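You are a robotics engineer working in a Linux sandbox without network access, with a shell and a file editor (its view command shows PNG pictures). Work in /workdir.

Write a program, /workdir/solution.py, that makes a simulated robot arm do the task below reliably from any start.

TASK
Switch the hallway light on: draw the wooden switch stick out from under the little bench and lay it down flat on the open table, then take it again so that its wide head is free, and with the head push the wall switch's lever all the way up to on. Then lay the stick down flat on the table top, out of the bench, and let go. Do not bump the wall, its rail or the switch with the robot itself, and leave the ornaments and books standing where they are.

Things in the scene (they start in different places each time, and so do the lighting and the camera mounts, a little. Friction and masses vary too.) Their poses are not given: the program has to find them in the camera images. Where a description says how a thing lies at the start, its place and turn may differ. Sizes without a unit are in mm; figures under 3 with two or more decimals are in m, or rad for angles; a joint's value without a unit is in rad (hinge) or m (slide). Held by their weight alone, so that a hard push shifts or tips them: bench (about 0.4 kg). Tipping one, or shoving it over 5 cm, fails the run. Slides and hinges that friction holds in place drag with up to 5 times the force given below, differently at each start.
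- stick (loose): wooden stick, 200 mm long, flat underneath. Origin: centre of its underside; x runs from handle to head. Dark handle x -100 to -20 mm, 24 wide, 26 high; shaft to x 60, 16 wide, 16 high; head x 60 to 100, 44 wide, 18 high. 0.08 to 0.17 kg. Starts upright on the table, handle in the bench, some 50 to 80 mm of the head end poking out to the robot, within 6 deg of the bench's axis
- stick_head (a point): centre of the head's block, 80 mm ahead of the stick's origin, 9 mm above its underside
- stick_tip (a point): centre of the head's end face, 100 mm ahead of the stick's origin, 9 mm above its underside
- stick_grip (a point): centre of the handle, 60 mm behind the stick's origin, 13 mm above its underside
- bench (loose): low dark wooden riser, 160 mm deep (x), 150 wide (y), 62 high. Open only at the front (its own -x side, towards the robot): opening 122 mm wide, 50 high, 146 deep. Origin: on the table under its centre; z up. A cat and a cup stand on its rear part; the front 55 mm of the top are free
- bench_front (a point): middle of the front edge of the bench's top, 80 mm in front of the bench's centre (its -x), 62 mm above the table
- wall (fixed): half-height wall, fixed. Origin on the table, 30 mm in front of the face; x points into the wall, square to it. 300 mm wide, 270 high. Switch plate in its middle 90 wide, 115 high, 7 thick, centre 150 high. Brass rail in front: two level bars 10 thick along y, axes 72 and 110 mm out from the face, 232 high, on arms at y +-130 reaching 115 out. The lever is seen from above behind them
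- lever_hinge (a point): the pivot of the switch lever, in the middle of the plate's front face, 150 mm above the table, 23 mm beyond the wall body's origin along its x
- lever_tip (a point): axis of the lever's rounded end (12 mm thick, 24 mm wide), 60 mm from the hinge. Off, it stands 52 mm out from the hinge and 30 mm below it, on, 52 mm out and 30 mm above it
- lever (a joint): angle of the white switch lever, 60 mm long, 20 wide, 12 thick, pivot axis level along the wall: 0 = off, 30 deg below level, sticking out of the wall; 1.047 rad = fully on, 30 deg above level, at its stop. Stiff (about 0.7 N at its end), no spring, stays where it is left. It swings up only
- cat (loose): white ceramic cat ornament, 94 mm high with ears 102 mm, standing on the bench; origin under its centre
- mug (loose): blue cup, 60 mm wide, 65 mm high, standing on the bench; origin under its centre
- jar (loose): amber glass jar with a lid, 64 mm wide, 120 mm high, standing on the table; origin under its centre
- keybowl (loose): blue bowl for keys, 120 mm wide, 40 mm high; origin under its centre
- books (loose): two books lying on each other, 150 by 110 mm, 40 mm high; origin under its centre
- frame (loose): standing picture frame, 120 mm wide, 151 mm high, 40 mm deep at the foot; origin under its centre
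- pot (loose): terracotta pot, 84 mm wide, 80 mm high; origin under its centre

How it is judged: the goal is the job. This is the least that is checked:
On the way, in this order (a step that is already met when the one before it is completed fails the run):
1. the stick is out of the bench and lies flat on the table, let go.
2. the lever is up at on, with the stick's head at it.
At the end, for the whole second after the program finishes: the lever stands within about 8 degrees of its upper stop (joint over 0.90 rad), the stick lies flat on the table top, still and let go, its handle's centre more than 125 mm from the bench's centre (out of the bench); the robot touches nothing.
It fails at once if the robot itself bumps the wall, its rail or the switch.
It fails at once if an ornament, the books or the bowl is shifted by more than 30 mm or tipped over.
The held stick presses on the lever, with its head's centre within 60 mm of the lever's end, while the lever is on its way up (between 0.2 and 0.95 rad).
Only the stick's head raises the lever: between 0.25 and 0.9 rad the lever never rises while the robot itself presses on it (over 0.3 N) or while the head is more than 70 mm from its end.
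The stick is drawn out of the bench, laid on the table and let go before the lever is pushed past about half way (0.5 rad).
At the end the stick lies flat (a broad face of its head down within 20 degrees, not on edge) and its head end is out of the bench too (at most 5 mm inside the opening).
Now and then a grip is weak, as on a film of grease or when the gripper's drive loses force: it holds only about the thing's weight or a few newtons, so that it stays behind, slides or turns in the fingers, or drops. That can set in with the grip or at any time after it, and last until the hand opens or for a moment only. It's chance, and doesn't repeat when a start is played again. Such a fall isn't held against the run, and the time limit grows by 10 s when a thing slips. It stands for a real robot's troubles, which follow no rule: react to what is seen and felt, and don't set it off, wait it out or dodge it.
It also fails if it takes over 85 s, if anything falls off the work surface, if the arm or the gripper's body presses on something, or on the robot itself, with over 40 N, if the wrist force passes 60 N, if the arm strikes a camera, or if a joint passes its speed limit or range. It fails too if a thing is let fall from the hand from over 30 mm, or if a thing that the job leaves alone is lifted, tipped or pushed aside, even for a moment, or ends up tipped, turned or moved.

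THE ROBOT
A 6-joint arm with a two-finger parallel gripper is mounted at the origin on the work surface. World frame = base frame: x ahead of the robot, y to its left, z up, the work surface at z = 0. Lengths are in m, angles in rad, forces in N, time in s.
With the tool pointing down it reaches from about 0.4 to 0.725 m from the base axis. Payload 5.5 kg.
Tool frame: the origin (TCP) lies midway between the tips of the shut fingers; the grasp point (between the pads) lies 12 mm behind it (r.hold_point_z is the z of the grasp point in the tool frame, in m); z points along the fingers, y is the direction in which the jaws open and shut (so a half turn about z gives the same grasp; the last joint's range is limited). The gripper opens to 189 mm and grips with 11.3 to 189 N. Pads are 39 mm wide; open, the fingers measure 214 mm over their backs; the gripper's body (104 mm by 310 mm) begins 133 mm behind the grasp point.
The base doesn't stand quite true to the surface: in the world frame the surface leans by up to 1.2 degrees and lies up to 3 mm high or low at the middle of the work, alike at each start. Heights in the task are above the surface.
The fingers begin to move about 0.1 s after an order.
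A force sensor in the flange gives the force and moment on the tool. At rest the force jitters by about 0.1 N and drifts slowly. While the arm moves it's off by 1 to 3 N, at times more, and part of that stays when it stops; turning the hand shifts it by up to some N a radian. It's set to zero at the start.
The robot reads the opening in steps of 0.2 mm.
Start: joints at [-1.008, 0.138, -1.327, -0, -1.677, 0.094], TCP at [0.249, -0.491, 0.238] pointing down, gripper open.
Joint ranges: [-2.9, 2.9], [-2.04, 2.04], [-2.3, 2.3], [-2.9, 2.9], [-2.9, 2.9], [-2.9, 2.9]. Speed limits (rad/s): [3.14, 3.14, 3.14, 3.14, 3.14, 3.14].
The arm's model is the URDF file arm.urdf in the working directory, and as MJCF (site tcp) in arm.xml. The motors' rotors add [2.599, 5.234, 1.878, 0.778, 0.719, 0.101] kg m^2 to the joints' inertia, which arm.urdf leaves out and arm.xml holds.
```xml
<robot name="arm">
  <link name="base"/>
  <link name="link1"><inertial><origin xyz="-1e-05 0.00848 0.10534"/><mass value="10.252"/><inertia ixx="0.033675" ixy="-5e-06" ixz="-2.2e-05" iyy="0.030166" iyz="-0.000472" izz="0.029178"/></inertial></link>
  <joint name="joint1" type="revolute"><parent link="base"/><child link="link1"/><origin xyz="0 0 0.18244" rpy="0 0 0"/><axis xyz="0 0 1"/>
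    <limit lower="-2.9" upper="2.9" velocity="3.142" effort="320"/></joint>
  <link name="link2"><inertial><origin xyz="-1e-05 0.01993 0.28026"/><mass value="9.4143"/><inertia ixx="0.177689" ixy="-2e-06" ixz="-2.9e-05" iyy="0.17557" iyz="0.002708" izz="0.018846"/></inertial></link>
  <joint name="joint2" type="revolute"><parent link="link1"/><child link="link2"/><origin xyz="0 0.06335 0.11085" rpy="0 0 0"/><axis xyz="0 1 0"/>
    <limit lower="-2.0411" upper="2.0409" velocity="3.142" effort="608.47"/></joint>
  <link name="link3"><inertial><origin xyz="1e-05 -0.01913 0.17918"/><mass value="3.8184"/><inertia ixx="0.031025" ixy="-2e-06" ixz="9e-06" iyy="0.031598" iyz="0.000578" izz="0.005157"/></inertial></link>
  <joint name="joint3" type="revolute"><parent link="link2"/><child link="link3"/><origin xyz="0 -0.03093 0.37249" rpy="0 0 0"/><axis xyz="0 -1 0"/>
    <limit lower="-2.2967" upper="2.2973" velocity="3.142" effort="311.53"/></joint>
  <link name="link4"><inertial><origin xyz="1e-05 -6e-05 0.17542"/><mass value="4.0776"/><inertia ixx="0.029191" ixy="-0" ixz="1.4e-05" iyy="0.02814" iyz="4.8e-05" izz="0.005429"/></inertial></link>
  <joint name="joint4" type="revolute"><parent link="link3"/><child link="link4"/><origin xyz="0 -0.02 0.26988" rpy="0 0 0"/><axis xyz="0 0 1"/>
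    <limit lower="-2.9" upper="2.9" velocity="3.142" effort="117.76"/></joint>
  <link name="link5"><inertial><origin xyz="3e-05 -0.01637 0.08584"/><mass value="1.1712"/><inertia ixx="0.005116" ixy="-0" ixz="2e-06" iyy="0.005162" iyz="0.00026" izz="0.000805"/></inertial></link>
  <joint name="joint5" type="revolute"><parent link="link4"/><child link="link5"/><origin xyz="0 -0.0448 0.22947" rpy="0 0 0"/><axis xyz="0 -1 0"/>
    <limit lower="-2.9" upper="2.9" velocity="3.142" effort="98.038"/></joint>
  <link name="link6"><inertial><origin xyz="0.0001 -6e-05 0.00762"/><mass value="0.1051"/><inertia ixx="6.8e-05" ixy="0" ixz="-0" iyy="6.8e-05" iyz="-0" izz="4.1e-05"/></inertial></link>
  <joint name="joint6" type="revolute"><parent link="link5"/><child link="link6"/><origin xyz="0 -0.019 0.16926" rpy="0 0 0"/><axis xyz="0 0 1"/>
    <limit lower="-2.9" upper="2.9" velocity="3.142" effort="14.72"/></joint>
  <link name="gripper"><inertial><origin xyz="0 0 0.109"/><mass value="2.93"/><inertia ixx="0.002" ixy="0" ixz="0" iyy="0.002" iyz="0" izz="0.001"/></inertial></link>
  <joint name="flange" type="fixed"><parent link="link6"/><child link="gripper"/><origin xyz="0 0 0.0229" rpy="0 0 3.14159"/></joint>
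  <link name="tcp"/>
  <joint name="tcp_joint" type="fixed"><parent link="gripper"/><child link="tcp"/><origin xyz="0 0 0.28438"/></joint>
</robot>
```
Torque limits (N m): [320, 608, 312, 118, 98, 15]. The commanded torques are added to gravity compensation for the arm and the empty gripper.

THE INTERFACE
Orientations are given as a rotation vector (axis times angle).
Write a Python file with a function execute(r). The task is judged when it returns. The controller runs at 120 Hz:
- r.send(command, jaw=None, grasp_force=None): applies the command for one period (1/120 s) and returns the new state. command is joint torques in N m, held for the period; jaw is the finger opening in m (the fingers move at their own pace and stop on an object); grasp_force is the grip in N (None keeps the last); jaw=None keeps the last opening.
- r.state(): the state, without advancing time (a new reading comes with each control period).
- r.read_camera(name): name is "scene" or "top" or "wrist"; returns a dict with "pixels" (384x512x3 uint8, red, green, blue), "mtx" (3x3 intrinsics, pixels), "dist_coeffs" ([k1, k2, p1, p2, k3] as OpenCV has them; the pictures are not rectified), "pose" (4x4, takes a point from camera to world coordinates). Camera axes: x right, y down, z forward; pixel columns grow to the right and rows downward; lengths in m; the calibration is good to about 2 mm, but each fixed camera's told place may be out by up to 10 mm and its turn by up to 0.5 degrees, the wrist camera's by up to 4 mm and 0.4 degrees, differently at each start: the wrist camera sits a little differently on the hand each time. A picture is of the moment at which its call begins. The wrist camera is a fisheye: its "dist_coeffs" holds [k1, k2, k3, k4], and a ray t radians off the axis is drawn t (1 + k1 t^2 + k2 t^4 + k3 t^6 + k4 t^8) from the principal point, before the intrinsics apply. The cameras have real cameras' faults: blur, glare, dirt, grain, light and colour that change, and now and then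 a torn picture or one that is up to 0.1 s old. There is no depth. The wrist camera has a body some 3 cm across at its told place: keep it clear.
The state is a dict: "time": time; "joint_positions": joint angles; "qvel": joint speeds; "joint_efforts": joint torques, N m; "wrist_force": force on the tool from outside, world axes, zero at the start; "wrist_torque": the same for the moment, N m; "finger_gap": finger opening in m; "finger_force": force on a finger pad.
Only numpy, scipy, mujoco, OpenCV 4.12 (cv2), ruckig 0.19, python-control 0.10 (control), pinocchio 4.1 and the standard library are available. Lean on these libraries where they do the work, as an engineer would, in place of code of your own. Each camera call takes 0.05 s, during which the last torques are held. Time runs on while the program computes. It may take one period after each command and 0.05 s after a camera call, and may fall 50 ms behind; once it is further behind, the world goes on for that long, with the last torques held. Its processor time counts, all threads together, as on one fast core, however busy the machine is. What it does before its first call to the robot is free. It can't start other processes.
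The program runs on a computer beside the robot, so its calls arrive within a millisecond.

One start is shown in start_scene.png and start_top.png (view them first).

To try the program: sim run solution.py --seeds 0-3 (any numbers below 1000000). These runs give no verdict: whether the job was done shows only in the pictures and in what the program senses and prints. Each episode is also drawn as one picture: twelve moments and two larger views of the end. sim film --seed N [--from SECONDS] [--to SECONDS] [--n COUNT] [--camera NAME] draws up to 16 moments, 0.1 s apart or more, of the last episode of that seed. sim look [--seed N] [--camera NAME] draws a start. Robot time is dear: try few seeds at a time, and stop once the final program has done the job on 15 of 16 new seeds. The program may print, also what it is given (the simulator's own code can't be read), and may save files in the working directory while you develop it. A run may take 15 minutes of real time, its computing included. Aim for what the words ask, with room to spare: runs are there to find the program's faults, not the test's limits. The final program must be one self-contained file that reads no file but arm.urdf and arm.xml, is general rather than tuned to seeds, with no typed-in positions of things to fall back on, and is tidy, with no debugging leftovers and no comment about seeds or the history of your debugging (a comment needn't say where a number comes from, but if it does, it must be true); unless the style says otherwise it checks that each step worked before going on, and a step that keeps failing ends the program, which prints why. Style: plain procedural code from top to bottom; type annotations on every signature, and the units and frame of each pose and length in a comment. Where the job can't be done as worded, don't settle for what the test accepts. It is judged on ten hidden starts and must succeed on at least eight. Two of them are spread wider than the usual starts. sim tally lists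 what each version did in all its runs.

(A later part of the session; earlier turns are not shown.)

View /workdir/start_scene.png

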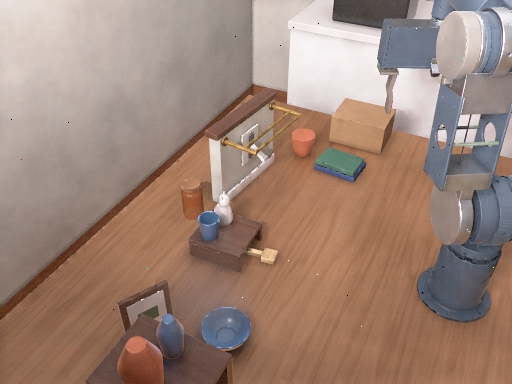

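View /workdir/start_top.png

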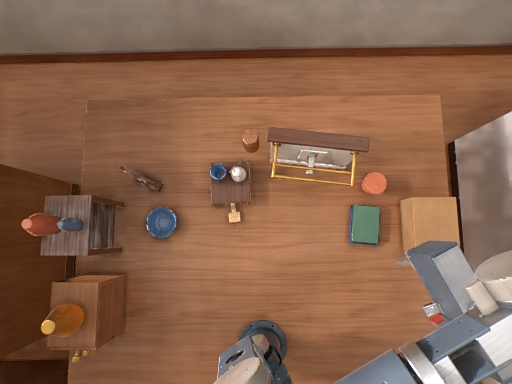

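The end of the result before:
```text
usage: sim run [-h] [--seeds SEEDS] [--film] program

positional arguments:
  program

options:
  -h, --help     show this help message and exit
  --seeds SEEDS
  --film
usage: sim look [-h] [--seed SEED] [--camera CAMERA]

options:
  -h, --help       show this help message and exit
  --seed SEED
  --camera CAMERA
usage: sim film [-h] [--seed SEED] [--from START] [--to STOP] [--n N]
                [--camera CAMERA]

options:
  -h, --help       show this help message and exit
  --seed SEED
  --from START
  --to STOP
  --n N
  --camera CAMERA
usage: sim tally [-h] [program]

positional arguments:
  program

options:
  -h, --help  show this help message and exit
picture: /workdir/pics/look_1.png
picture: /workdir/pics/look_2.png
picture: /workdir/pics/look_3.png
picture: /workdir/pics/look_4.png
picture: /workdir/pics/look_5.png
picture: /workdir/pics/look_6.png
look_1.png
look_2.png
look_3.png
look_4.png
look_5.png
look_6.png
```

```bash
cd /workdir; python3 -c "
import cv2
for i in range(1,7): print(cv2.imread(f'pics/look_{i}.png').shape)"
```

View /workdir/pics/look_2.png

```text
(384, 512, 3)
(384, 512, 3)
(384, 512, 3)
(384, 512, 3)
(384, 512, 3)
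(384, 512, 3)
```

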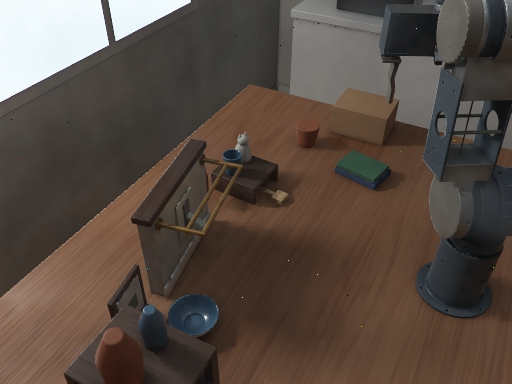

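```bash
cd /workdir; for s in 0 1 2 3 4 5 6 7 8 9 10 11; do sim look --seed $s --camera top; done >/dev/null; sim look --seed 0 --camera wrist; python3 -c "
import cv2,numpy as np
a=[cv2.imread(f'pics/look_{i}.png') for i in range(1,7)]
cv2.imwrite('m1.png',np.vstack([np.hstack(a[:3]),np.hstack(a[3:])]))
a=[cv2.imread(f'pics/look_{i}.png') for i in range(7,19)]
cv2.imwrite('m2.png',np.vstack([np.hstack(a[i:i+3]) for i in range(0,12,3)]))
"
```

View /workdir/m1.png

View /workdir/m2.png

View /workdir/pics/look_19.png

```text
picture: /workdir/pics/look_19.png
```

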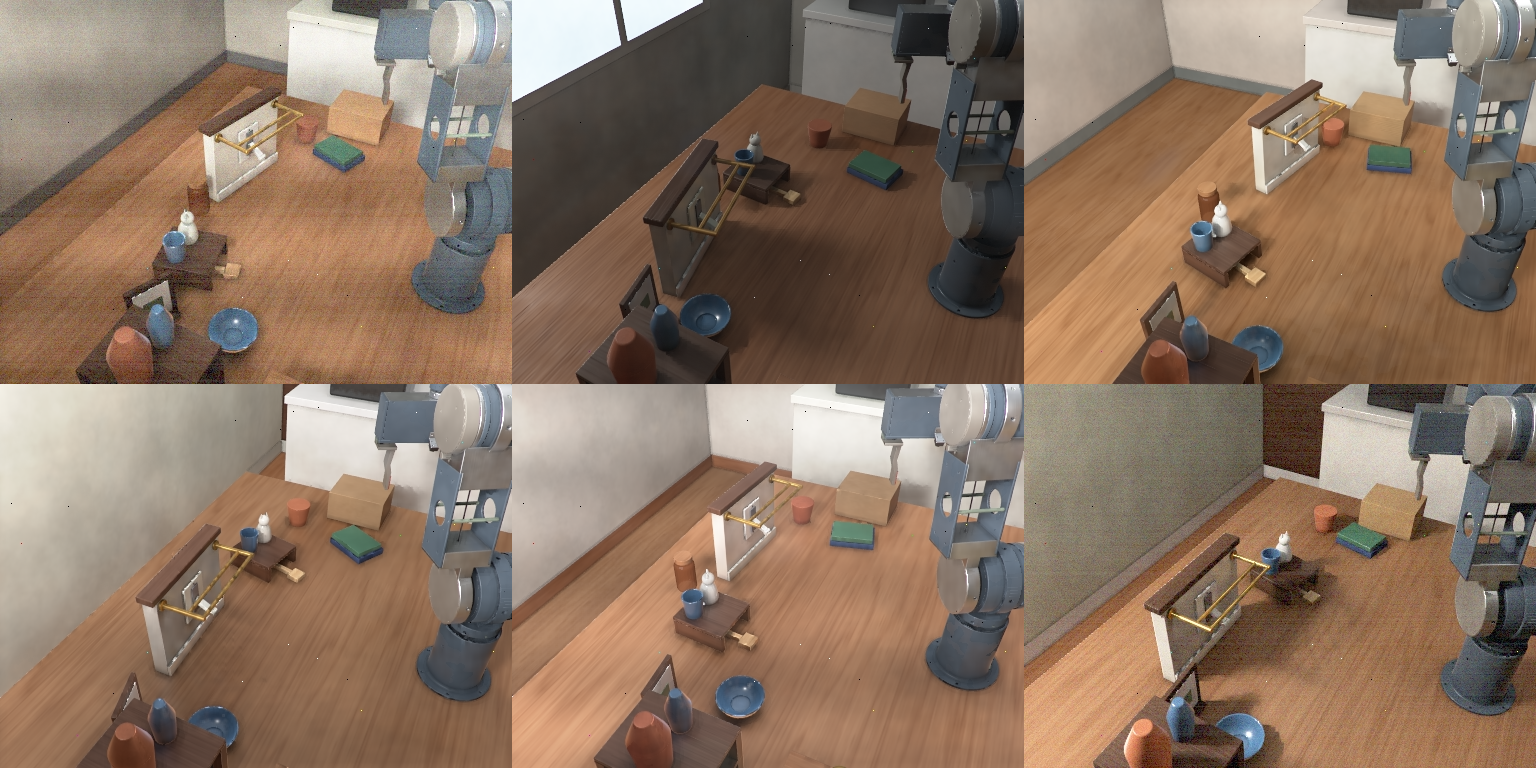

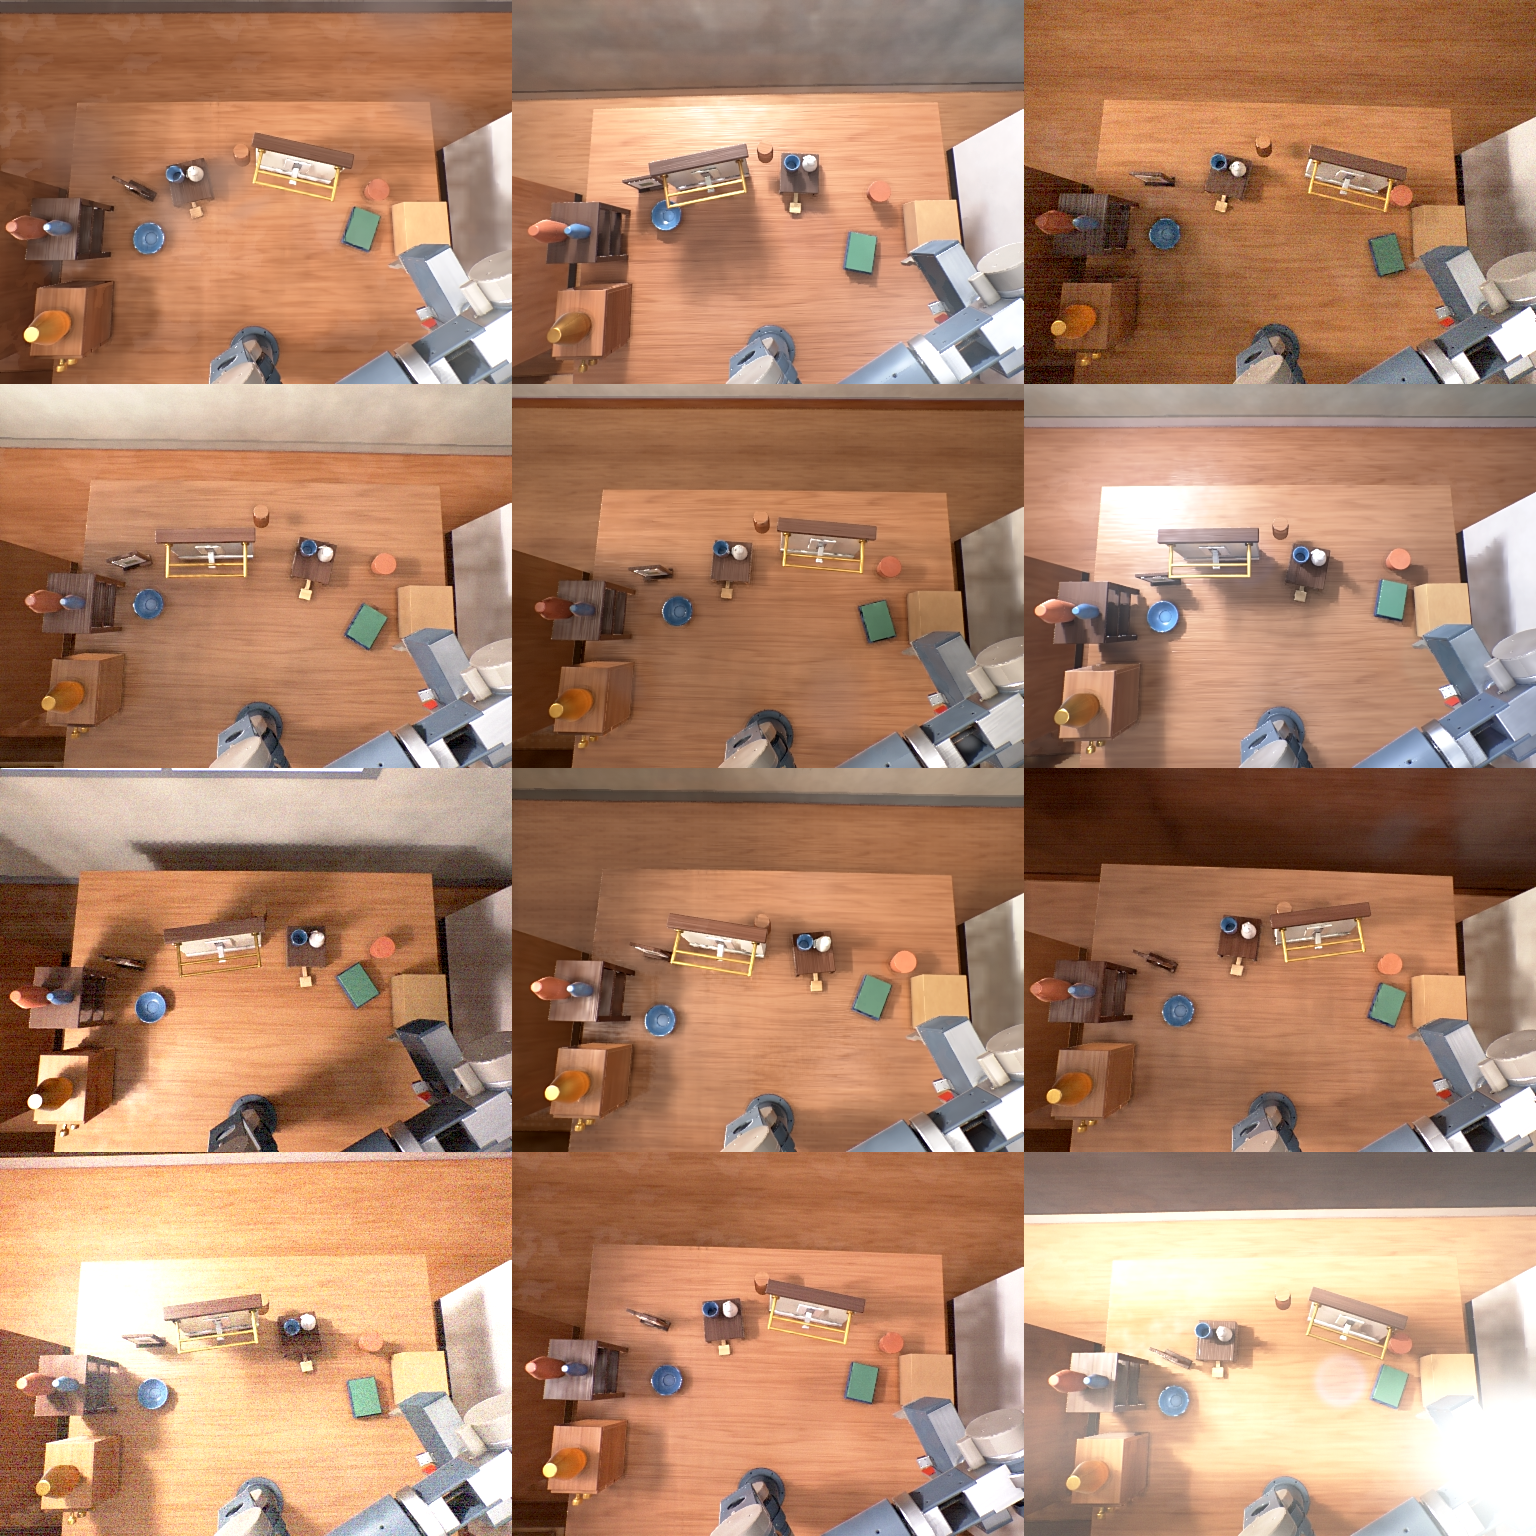

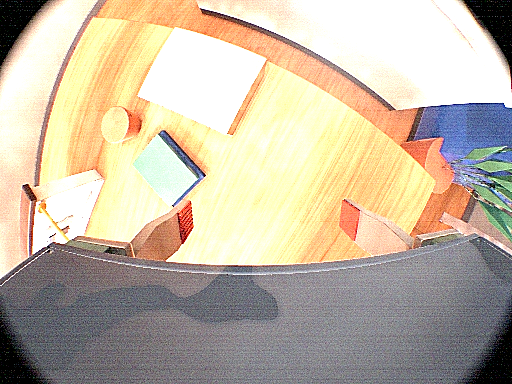

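```bash
cd /workdir; mkdir -p data; cat > probe0.py <<'E'
import numpy as np, pickle, time, os
def execute(r):
    np.set_printoptions(precision=4,suppress=True)
    s=r.state(); print(s, r.hold_point_z, [a for a in dir(r) if not a.startswith('_')])
    for n in ['scene','top','wrist']:
        c=r.read_camera(n); print(n,{k:v for k,v in c.items() if k!='pixels'})
    print(r.state()); print(os.getcwd())
    for i in range(30): s=r.send(np.zeros(6))
    print(s)
E
time sim run probe0.py --seeds 0
```

```text
seed 0: ran (1.7 s)
  peaks (forces smoothed over 0.04 s; joint_speed as a share of its limit): {'wrist_N': 0.21, 'joint_speed': 0.0}
  printed:
    {'time': 0.0, 'joint_positions': array([-1.0084,  0.138 , -1.3278,  0.0001, -1.6767,  0.0936]), 'qvel': array([ 0.0005, -0.0003, -0.0009, -0.0004, -0.0008, -0.    ]), 'joint_efforts': array([  0.5662, -53.7625,  44.2683,  -2.5309,  -0.0021,   0.0127]), 'wrist_force': array([0., 0., 0.]), 'wrist_torque': array([-0.0001, -0.0011,  0.0007]), 'finger_force': 0.0, 'finger_gap': 0.188568} -0.0115 ['MotionError', 'hold_point_z', 'read_camera', 'send', 'state']
    scene {'mtx': array([[493.3333,   0.    , 255.5   ],
           [  0.    , 493.3333, 191.5   ],
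           [  0.    ,   0.    ,   1.    ]]), 'dist_coeffs': array([0., 0., 0., 0., 0.]), 'pose': array([[-0.8914, -0.3014,  0.3384,  0.0722],
           [-0.4529,  0.5674, -0.6877,  0.9854],
           [ 0.0153, -0.7663, -0.6423,  1.0211],
           [ 0.    ,  0.    ,  0.    ,  1.    ]])}
    top {'mtx': array([[313.576,   0.   , 259.348],
           [  0.   , 313.208, 194.332],
           [  0.   ,   0.   ,   1.   ]]), 'dist_coeffs': array([-0.0529,  0.0582,  0.0001,  0.0002, -0.0191]), 'pose': array([[-0.0101, -0.9897,  0.1427,  0.4224],
           [-0.9999,  0.0092, -0.0074, -0.0131],
           [ 0.0061, -0.1428, -0.9897,  1.2397],
           [ 0.    ,  0.    ,  0.    ,  1.    ]])}
    wrist {'mtx': array([[212.116,   0.   , 252.668],
           [  0.   , 212.38 , 190.9  ],
           [  0.   ,   0.   ,   1.   ]]), 'dist_coeffs': array([-0.0184, -0.0012, -0.0013,  0.    ]), 'pose': array([[-0.8921, -0.4385, -0.1088,  0.3034],
           [-0.4518,  0.8663,  0.2133, -0.5604],
           [ 0.0007,  0.2394, -0.9709,  0.4816],
           [ 0.    ,  0.    ,  0.    ,  1.    ]])}
    {'time': 0.15, 'joint_positions': array([-1.0084,  0.138 , -1.3278,  0.0001, -1.6767,  0.0936]), 'qvel': array([-0.0004,  0.0007, -0.    , -0.0005,  0.0001, -0.0001]), 'joint_efforts': array([  0.5588, -54.4688,  44.9229,  -2.4526,   0.021 ,   0.0119]), 'wrist_force': array([-0.0003,  0.1034,  0.0958]), 'wrist_torque': array([-0.0024, -0.0137, -0.0119]), 'finger_force': 0.0, 'finger_gap': 0.188568}
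    /workdir
    {'time': 0.4, 'joint_positions': array([-1.0084,  0.138 , -1.3278,  0.0001, -1.6767,  0.0936]), 'qvel': array([0.0004, 0.0002, 0.0005, 0.0001, 0.0002, 0.0003]), 'joint_efforts': array([  0.5587, -54.4512,  44.9532,  -2.4944,   0.0298,   0.0146]), 'wrist_force': array([0.1225, 0.0713, 0.2539]), 'wrist_torque': array([-0.0075,  0.0007, -0.0003]), 'finger_force': 0.0, 'finger_gap': 0.188568}
seed 0 drawn, picture: /workdir/pics/film_1_0.png
1 run

real	0m4.657s
user	0m0.033s
sys	0m0.004s
```

```bash
cd /workdir; cat > k.py <<'E'
import numpy as np, pinocchio as pin
np.set_printoptions(precision=4,suppress=True)
m=pin.buildModelFromUrdf('arm.urdf'); d=m.createData(); f=m.getFrameId('tcp')
q=np.array([-1.0084,  0.138 , -1.3278,  0.0001, -1.6767,  0.0936])
pin.framesForwardKinematics(m,d,q); T=d.oMf[f].homogeneous; print(T)
C=np.array([[-0.8921, -0.4385, -0.1088,  0.3034],[-0.4518,  0.8663,  0.2133, -0.5604],[ 0.0007,  0.2394, -0.9709,  0.4816],[0,0,0,1]])
print(np.linalg.inv(T)@C)
print(pin.computeGeneralizedGravity(m,d,q)); print(pin.crba(m,d,q))
E
python3 k.py
```

View /workdir/pics/film_1_0.png

```text
[[ 0.4518 -0.8921 -0.0004  0.2485]
 [-0.8921 -0.4518  0.0008 -0.4905]
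 [-0.0009 -0.     -1.      0.238 ]
 [ 0.      0.      0.      1.    ]]
[[-0.     -0.9712 -0.2386  0.087 ]
 [ 1.     -0.0002  0.0007 -0.0174]
 [-0.0007 -0.2385  0.9711 -0.2437]
 [ 0.      0.      0.      1.    ]]
[  0.     -54.5148  44.8717  -2.5895  -0.0094   0.    ]
[[ 2.6625 -0.2172  0.0435  0.5475  0.0514 -0.001 ]
 [-0.2172  4.8985 -2.2616  0.1496  0.1375 -0.    ]
 [ 0.0435 -2.2616  2.2189 -0.1258  0.232  -0.    ]
 [ 0.5475  0.1496 -0.1258  0.3038  0.0068 -0.0001]
 [ 0.0514  0.1375  0.232   0.0068  0.2849 -0.    ]
 [-0.001  -0.     -0.     -0.0001 -0.      0.001 ]]
```

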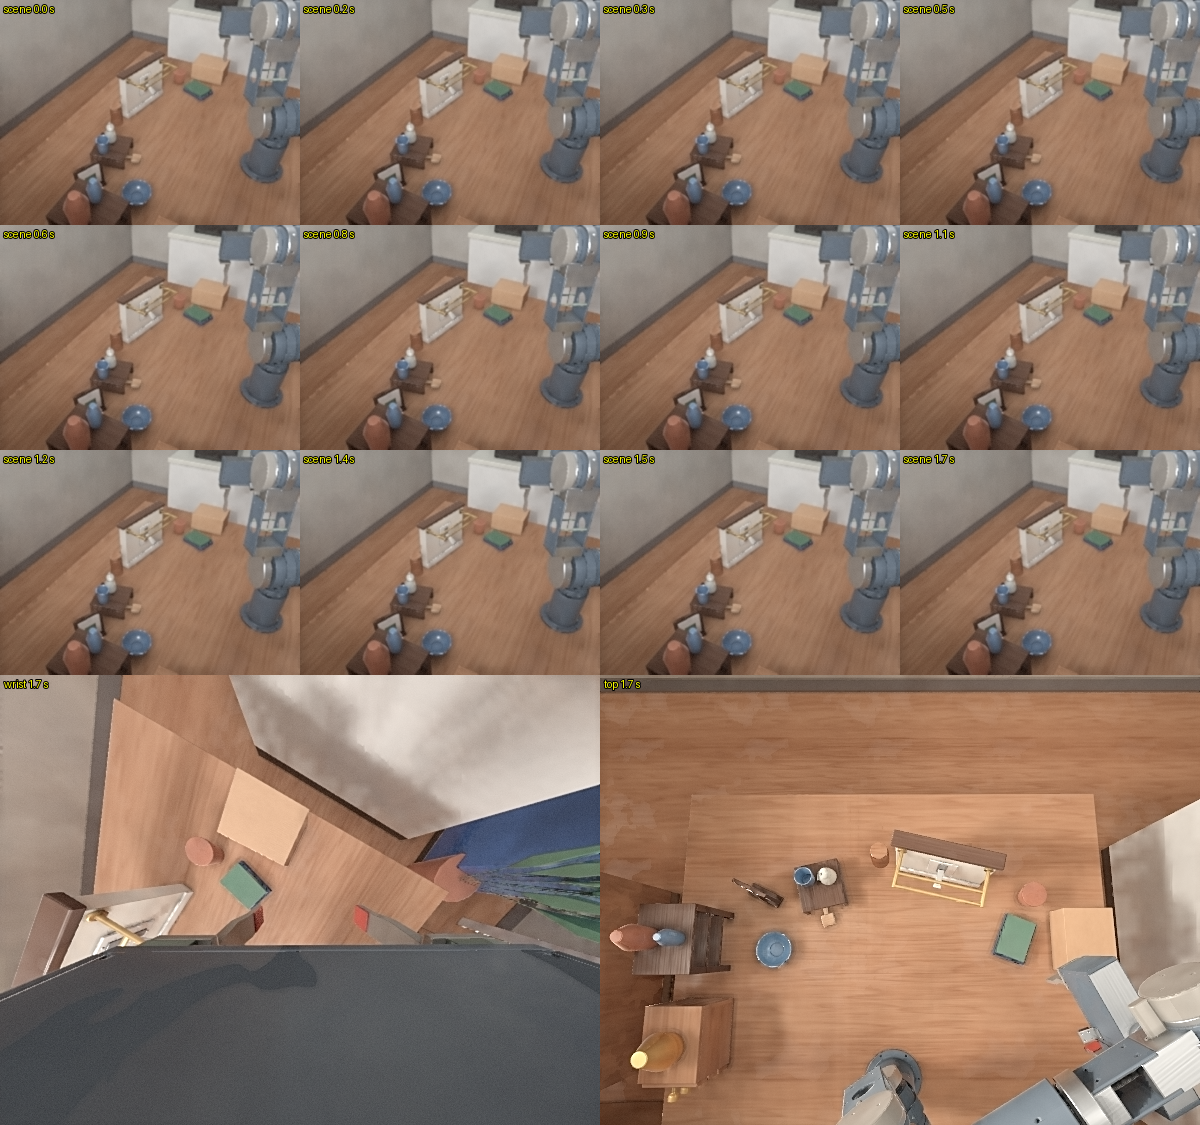

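```bash
cd /workdir; cat > ctl.py <<'E'
import numpy as np, pinocchio as pin
from scipy.spatial.transform import Rotation
m=pin.buildModelFromUrdf('arm.urdf'); m.armature[:]=[2.599,5.234,1.878,0.778,0.719,0.101]
d=m.createData(); F=m.getFrameId('tcp'); DT=1/120
def fk(q):
    pin.framesForwardKinematics(m,d,q); return d.oMf[F].homogeneous.copy()
def pose(p,yaw):
    T=np.eye(4); c,s=np.cos(yaw),np.sin(yaw); T[:3,:3]=[[c,s,0],[s,-c,0],[0,0,-1]]; T[:3,3]=p; return T
def ik(T,q):
    q=q.copy()
    for i in range(30):
        C=fk(q); e=np.r_[T[:3,3]-C[:3,3],pin.log3(T[:3,:3]@C[:3,:3].T)]
        if np.abs(e).max()<1e-7: break
        J=pin.computeFrameJacobian(m,d,q,F,pin.LOCAL_WORLD_ALIGNED); q+=np.linalg.solve(J,e)
    return q
class A:
    def __init__(s,r):
        s.r=r; s.s=r.state(); s.q=s.s['joint_positions'].copy(); s.I=np.zeros(6); s.log=[]; s.jaw=None
        T=fk(s.q); s.x=np.r_[T[:3,3],np.arctan2(T[1,0],T[0,0])]
    def step(s,qd,v,a):
        q=s.s['joint_positions']; w=s.s['qvel']; e=qd-q
        s.I+=e*DT
        acc=a+500*e+40*(v-w)+2000*s.I
        tau=pin.rnea(m,d,q,v,acc)-pin.computeGeneralizedGravity(m,d,q)
        s.log.append(np.r_[s.s['time'],qd,q,v,w,tau,a,s.s['wrist_force'],s.s['wrist_torque'],s.s['finger_gap'],s.s['finger_force']])
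        s.s=s.r.send(tau,jaw=s.jaw); s.q=qd
    def hold(s,t):
        for i in range(int(t/DT)): s.step(s.q,np.zeros(6),np.zeros(6))
    def move(s,x,T,stop=None):
        n=int(T/DT); x0=s.x.copy(); x=np.array(x,float)
        def f(i):
            u=np.clip(i/n,0,1); return x0+(x-x0)*(u**3*(10-15*u+6*u*u))
        g=lambda i,q:ik(pose(f(i)[:3],f(i)[3]),q)
        a=b=g(0,s.q)
        for i in range(n+1):
            c=g(i+1,b); s.step(b,(c-a)/2/DT,(c-2*b+a)/DT**2); s.x=f(i); a,b=b,c
            if stop and stop(): return True
E
cat > probe1.py <<'E'
import sys; sys.path.insert(0,'/workdir')
from ctl import *
import pickle,glob
def execute(r):
    np.set_printoptions(precision=4,suppress=True)
    D={}
    for n in ['scene','top']: D[n]=[r.read_camera(n) for i in range(3)]
    a=A(r); a.jaw=0.08
    a.move([0.36,-0.16,0.24,0],1.5); a.hold(0.25); D['w0']=[r.read_camera('wrist') for i in range(3)]; a.s=r.state()
    a.move([0.36,0.16,0.24,0],1.2); a.hold(0.25); D['w1']=[r.read_camera('wrist') for i in range(3)]; a.s=r.state()
    a.jaw=0
    a.move([0.36,0.0,0.03,0],1.3); a.hold(0.25); D['w2']=[r.read_camera('wrist') for i in range(3)];D['s2']=[r.read_camera('scene')]; a.s=r.state()
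    f0=a.s['wrist_force'][2]
    a.move([0.36,0,-0.015,0],2.5,lambda:a.s['wrist_force'][2]-f0>5); print(fk(a.s['joint_positions'])[:3,3],a.s['joint_positions']); a.hold(0.3)
    a.move([0.36,0.0,0.03,0],0.6)
    D['log']=np.array(a.log)
    pickle.dump(D,open(f'data/a{len(glob.glob("data/a*"))}.pkl','wb'))
E
sim run probe1.py --seeds 0; python3 -c "import matplotlib" ; ls data
```

```text
seed 0: ran (9.91 s, 0.64 s of it while the program computed)
  peaks (forces smoothed over 0.04 s; joint_speed as a share of its limit): {'wrist_N': 42.14, 'joint_speed': 0.45}
  printed:
    [ 0.36   -0.0003 -0.0002] [ 0.1423 -0.3068 -2.2293  0.0001 -1.2191  0.1408]
seed 0 drawn, picture: /workdir/pics/film_2_0.png
1 run
a0.pkl
```

```bash
cd /workdir; cat > an.py <<'E'
from ctl import *
import pickle,cv2,matplotlib; matplotlib.use('Agg'); import matplotlib.pyplot as P
D=pickle.load(open('data/a0.pkl','rb')); L=D['log']; t=L[:,0]
f,ax=P.subplots(5,1,figsize=(14,14))
ax[0].plot(t,(L[:,1:7]-L[:,7:13])*1e3); ax[0].legend('123456')
ax[1].plot(t,np.array([fk(l[7:13])[:3,3]-fk(l[1:7])[:3,3] for l in L])*1e3)
ax[2].plot(t,L[:,25:31]); ax[3].plot(t,L[:,37:40]); ax[3].set_ylim(-8,15); ax[4].plot(t,L[:,13:19])
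P.tight_layout();P.savefig('p.png')
cv2.imwrite('m1.png',cv2.resize(np.vstack([np.hstack([D[k][0]['pixels'] for k in kk]) for kk in (['w0','w1'],['w2','s2'])])[...,::-1],None,fx=1.5,fy=1.5))
print(np.diff(t)[np.diff(t)>0.01], t[:-1][np.diff(t)>0.01])
E
python3 an.py
```

View /workdir/p.png

View /workdir/m1.png

```text
[0.1583 0.1584 0.2083] [2.05   3.6583 5.3667]
```

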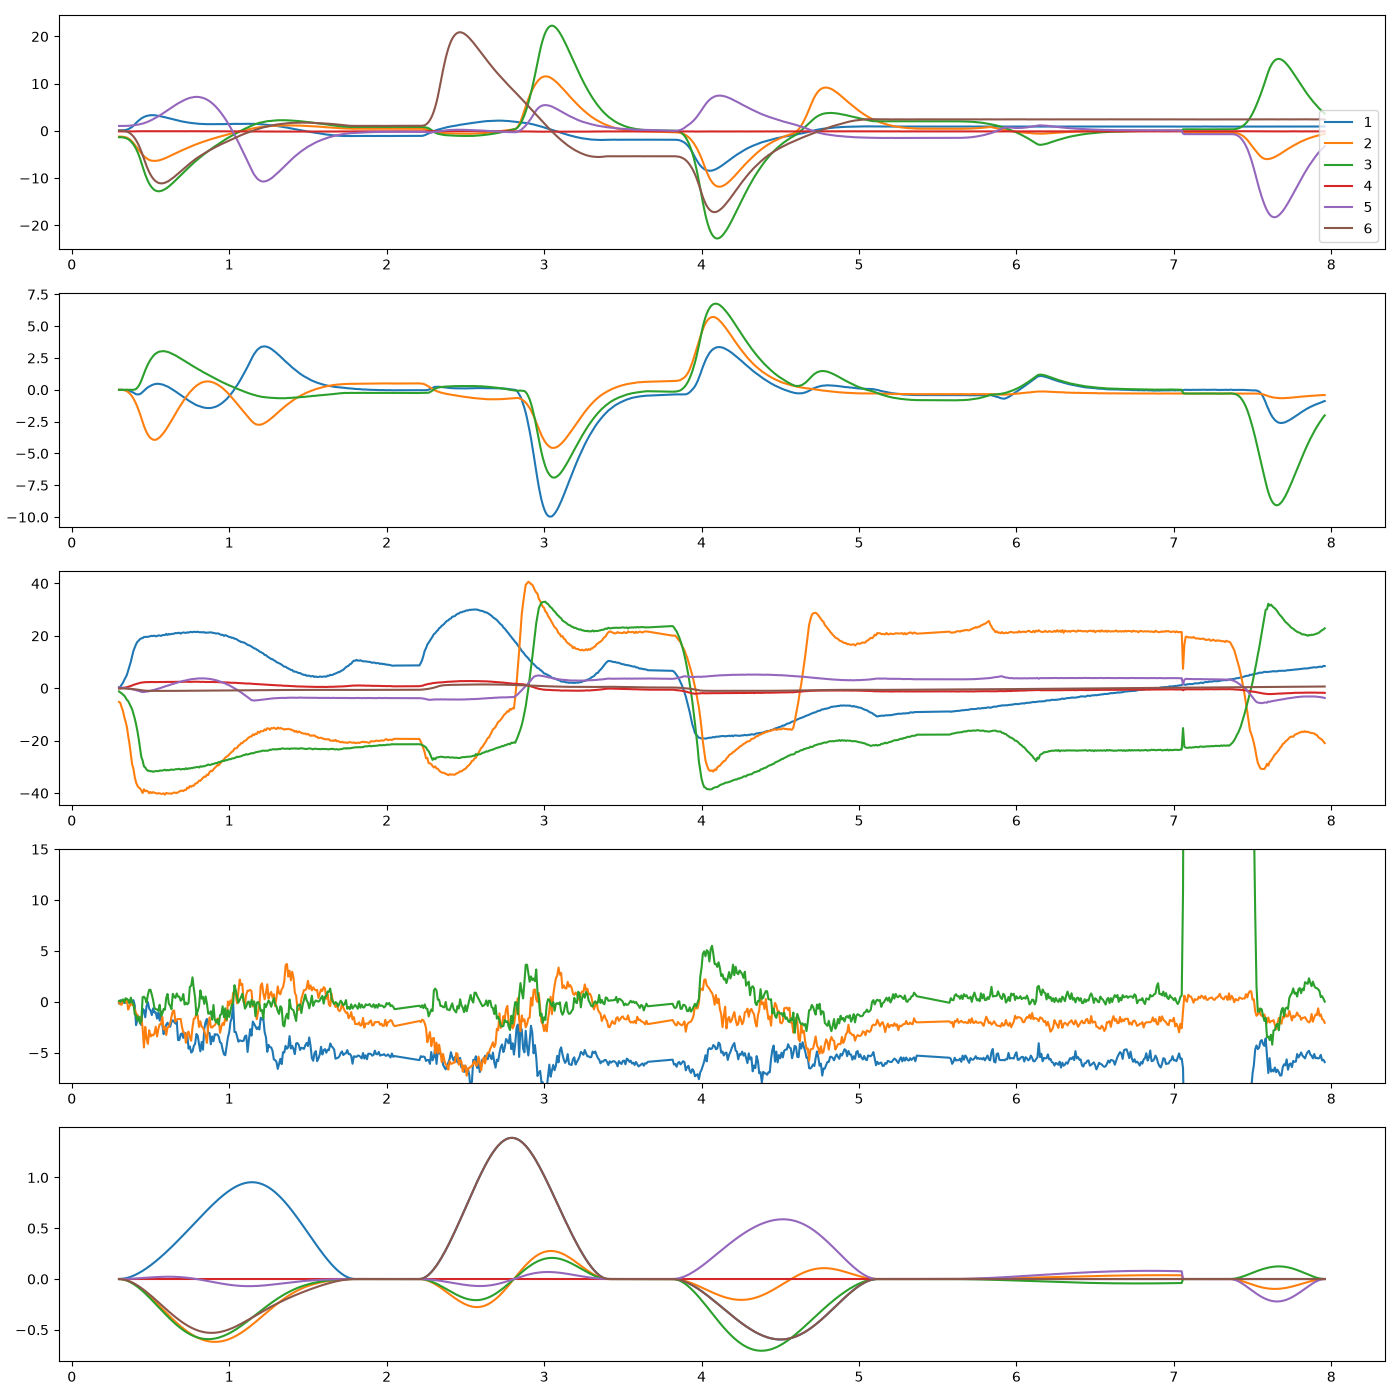

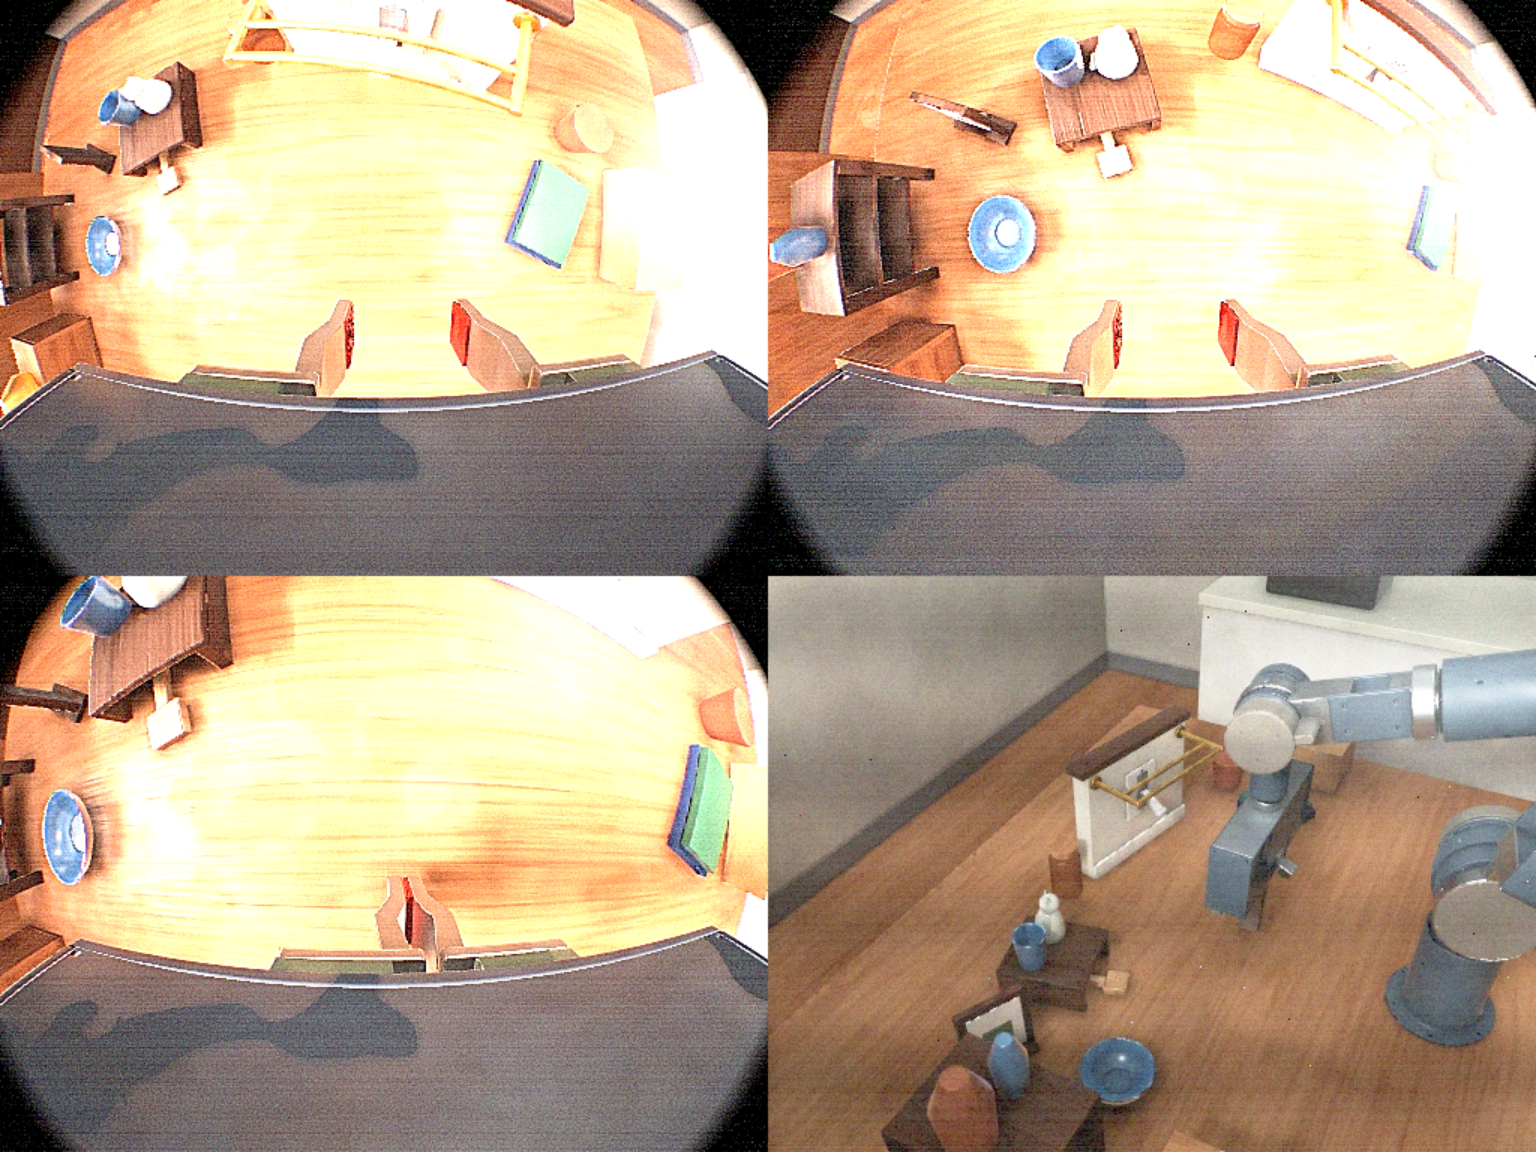

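```bash
cd /workdir; cat > an2.py <<'E'
from ctl import *
import pickle,cv2,matplotlib; matplotlib.use('Agg'); import matplotlib.pyplot as P
from scipy.signal import savgol_filter as sg
D=pickle.load(open('data/a0.pkl','rb')); L=D['log']; t=L[:,0]
q=L[:,7:13]; w=L[:,19:25]; tau=L[:,25:31]; a=sg(w,9,2,deriv=1,delta=DT,axis=0)
g=np.array([pin.computeGeneralizedGravity(m,d,x).copy() for x in q])
res=tau-np.array([pin.rnea(m,d,*x).copy() for x in zip(q,w,a)])+g
f,ax=P.subplots(3,3,figsize=(15,12)); ax=ax.ravel()
for j in range(6):
    ax[j].scatter(w[:,j],res[:,j],c=t,s=5); k=abs(w[:,j])>0.03
    if k.sum(): print(j,np.linalg.lstsq(np.c_[np.sign(w[k,j]),w[k,j],np.ones(k.sum())],res[k,j])[0])
k=(t>6.95)&(t<7.7); ax[6].plot(t[k],L[k,37:40],'.-'); ax[7].plot(t[k],[fk(x)[2,3]*1e3 for x in q[k]],'.-');ax[7].set_ylim(-1,1)
k=(t>2.6)&(t<3.2); ax[8].plot(t[k],w[k,2],t[k],np.gradient(q[:,2],DT)[k])
P.tight_layout();P.savefig('p.png')
E
python3 an2.py
```

View /workdir/p.png

```text
0 [11.27896664  5.94033675  0.12193959]
1 [21.16447068 12.96649247 -0.16739234]
2 [23.34415809  9.53202358 -0.03532298]
4 [3.73368299 1.91975167 0.00746275]
5 [0.65798417 0.44883069 0.00393745]
```

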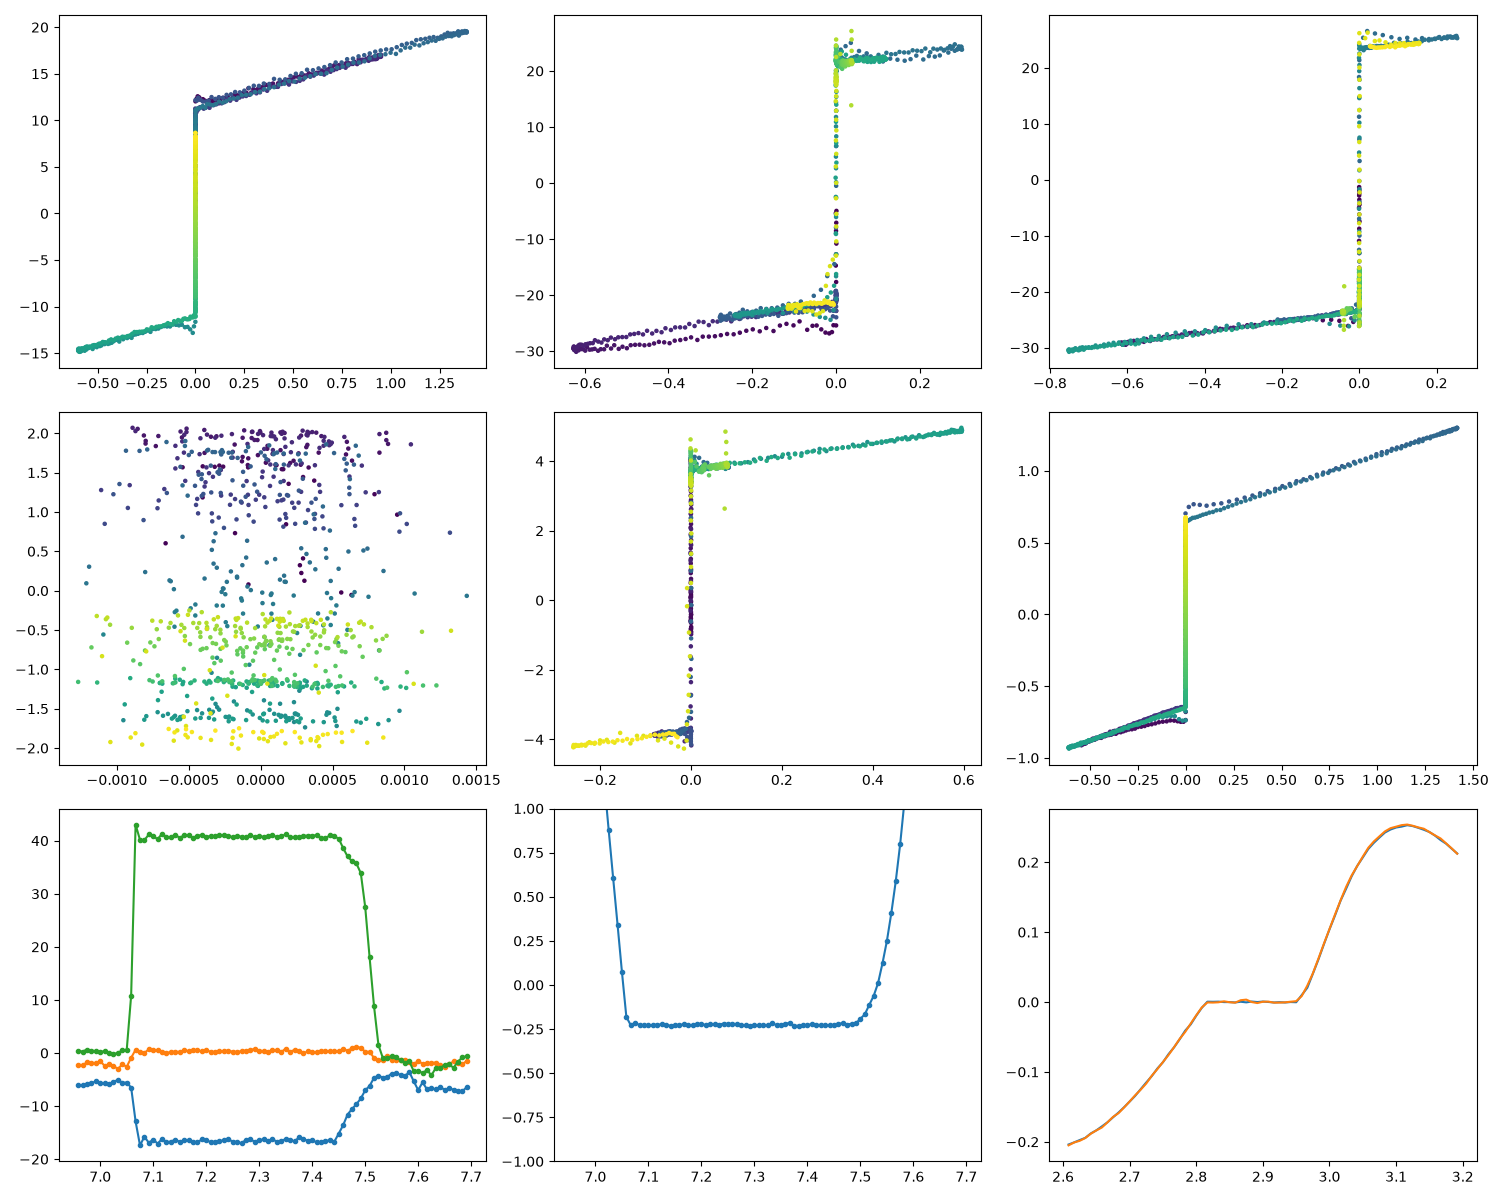

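```bash
cd /workdir; python3 - <<'E'
s=open('ctl.py').read()
s=s.replace("def pose(p,yaw):","def pose(p,yaw,tilt=0):").replace("T[:3,3]=p; return T","T[:3,:3]=T[:3,:3]@Rotation.from_rotvec([0,tilt,0]).as_matrix(); T[:3,3]=p; return T")
s=s.replace("np.arctan2(T[1,0],T[0,0])]","np.arctan2(T[1,0],T[0,0]),0]").replace("f(i)[3]),q)","*f(i)[3:]),q)")
s=s.replace("acc=a+500*e+40*(v-w)+2000*s.I","acc=a+1200*e+60*(v-w)+5000*s.I")
s=s.replace("-pin.computeGeneralizedGravity(m,d,q)\n","-pin.computeGeneralizedGravity(m,d,q)+np.array([11,21,23,4,3.7,.65])*np.tanh((v+a*DT)/0.005)+np.array([6,12,9.5,2,2,.45])*v\n")
open('ctl.py','w').write(s)
E
cat > probe1.py <<'E'
import sys; sys.path.insert(0,'/workdir')
from ctl import *
import pickle,glob
def execute(r):
    np.set_printoptions(precision=4,suppress=True)
    D={}; N=len(glob.glob("data/b*"))
    for n in ['scene','top']: D[n]=[r.read_camera(n) for i in range(3)]
    a=A(r); a.jaw=0.08
    def look(k):
        a.hold(0.15); D[k]=[r.read_camera('wrist') for i in range(3)]; a.s=r.state()
    a.move([0.42,0,0.27,0,0.4],1.6); look('w0')
    a.move([0.43,0.17,0.14,0.1,0.3],1.1); look('w1')
    a.move([0.43,-0.17,0.14,-0.1,0.3],1.3); look('w2')
    if N<3:
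        p=[[0.42,-0.2],[0.42,0.2],[0.47,0]][N]
        a.move([*p,0.02,0,0],1.5); a.hold(0.1)
        f0=a.s['wrist_force'][2]
        a.move([*p,-0.015,0,0],5,lambda:a.s['wrist_force'][2]-f0>4); print(fk(a.s['joint_positions'])[:3,3])
        a.move([*p,0.03,0,0],0.6)
    D['log']=np.array(a.log)
    pickle.dump(D,open(f'data/b{N:02d}.pkl','wb'))
E
sim run probe1.py --seeds 0; sed -i 's/a0.pkl/b00.pkl/; /imwrite/d' an.py; python3 an.py
```

View /workdir/p.png

```text
seed 0: ran (11.41 s)
  peaks (forces smoothed over 0.04 s; joint_speed as a share of its limit): {'wrist_N': 7.12, 'joint_speed': 0.53}
  printed:
    [ 0.4199 -0.2002  0.0004]
seed 0 drawn, picture: /workdir/pics/film_3_0.png
1 run
[0.1583 0.1584 0.1583] [2.05   3.4583 5.0667]
```

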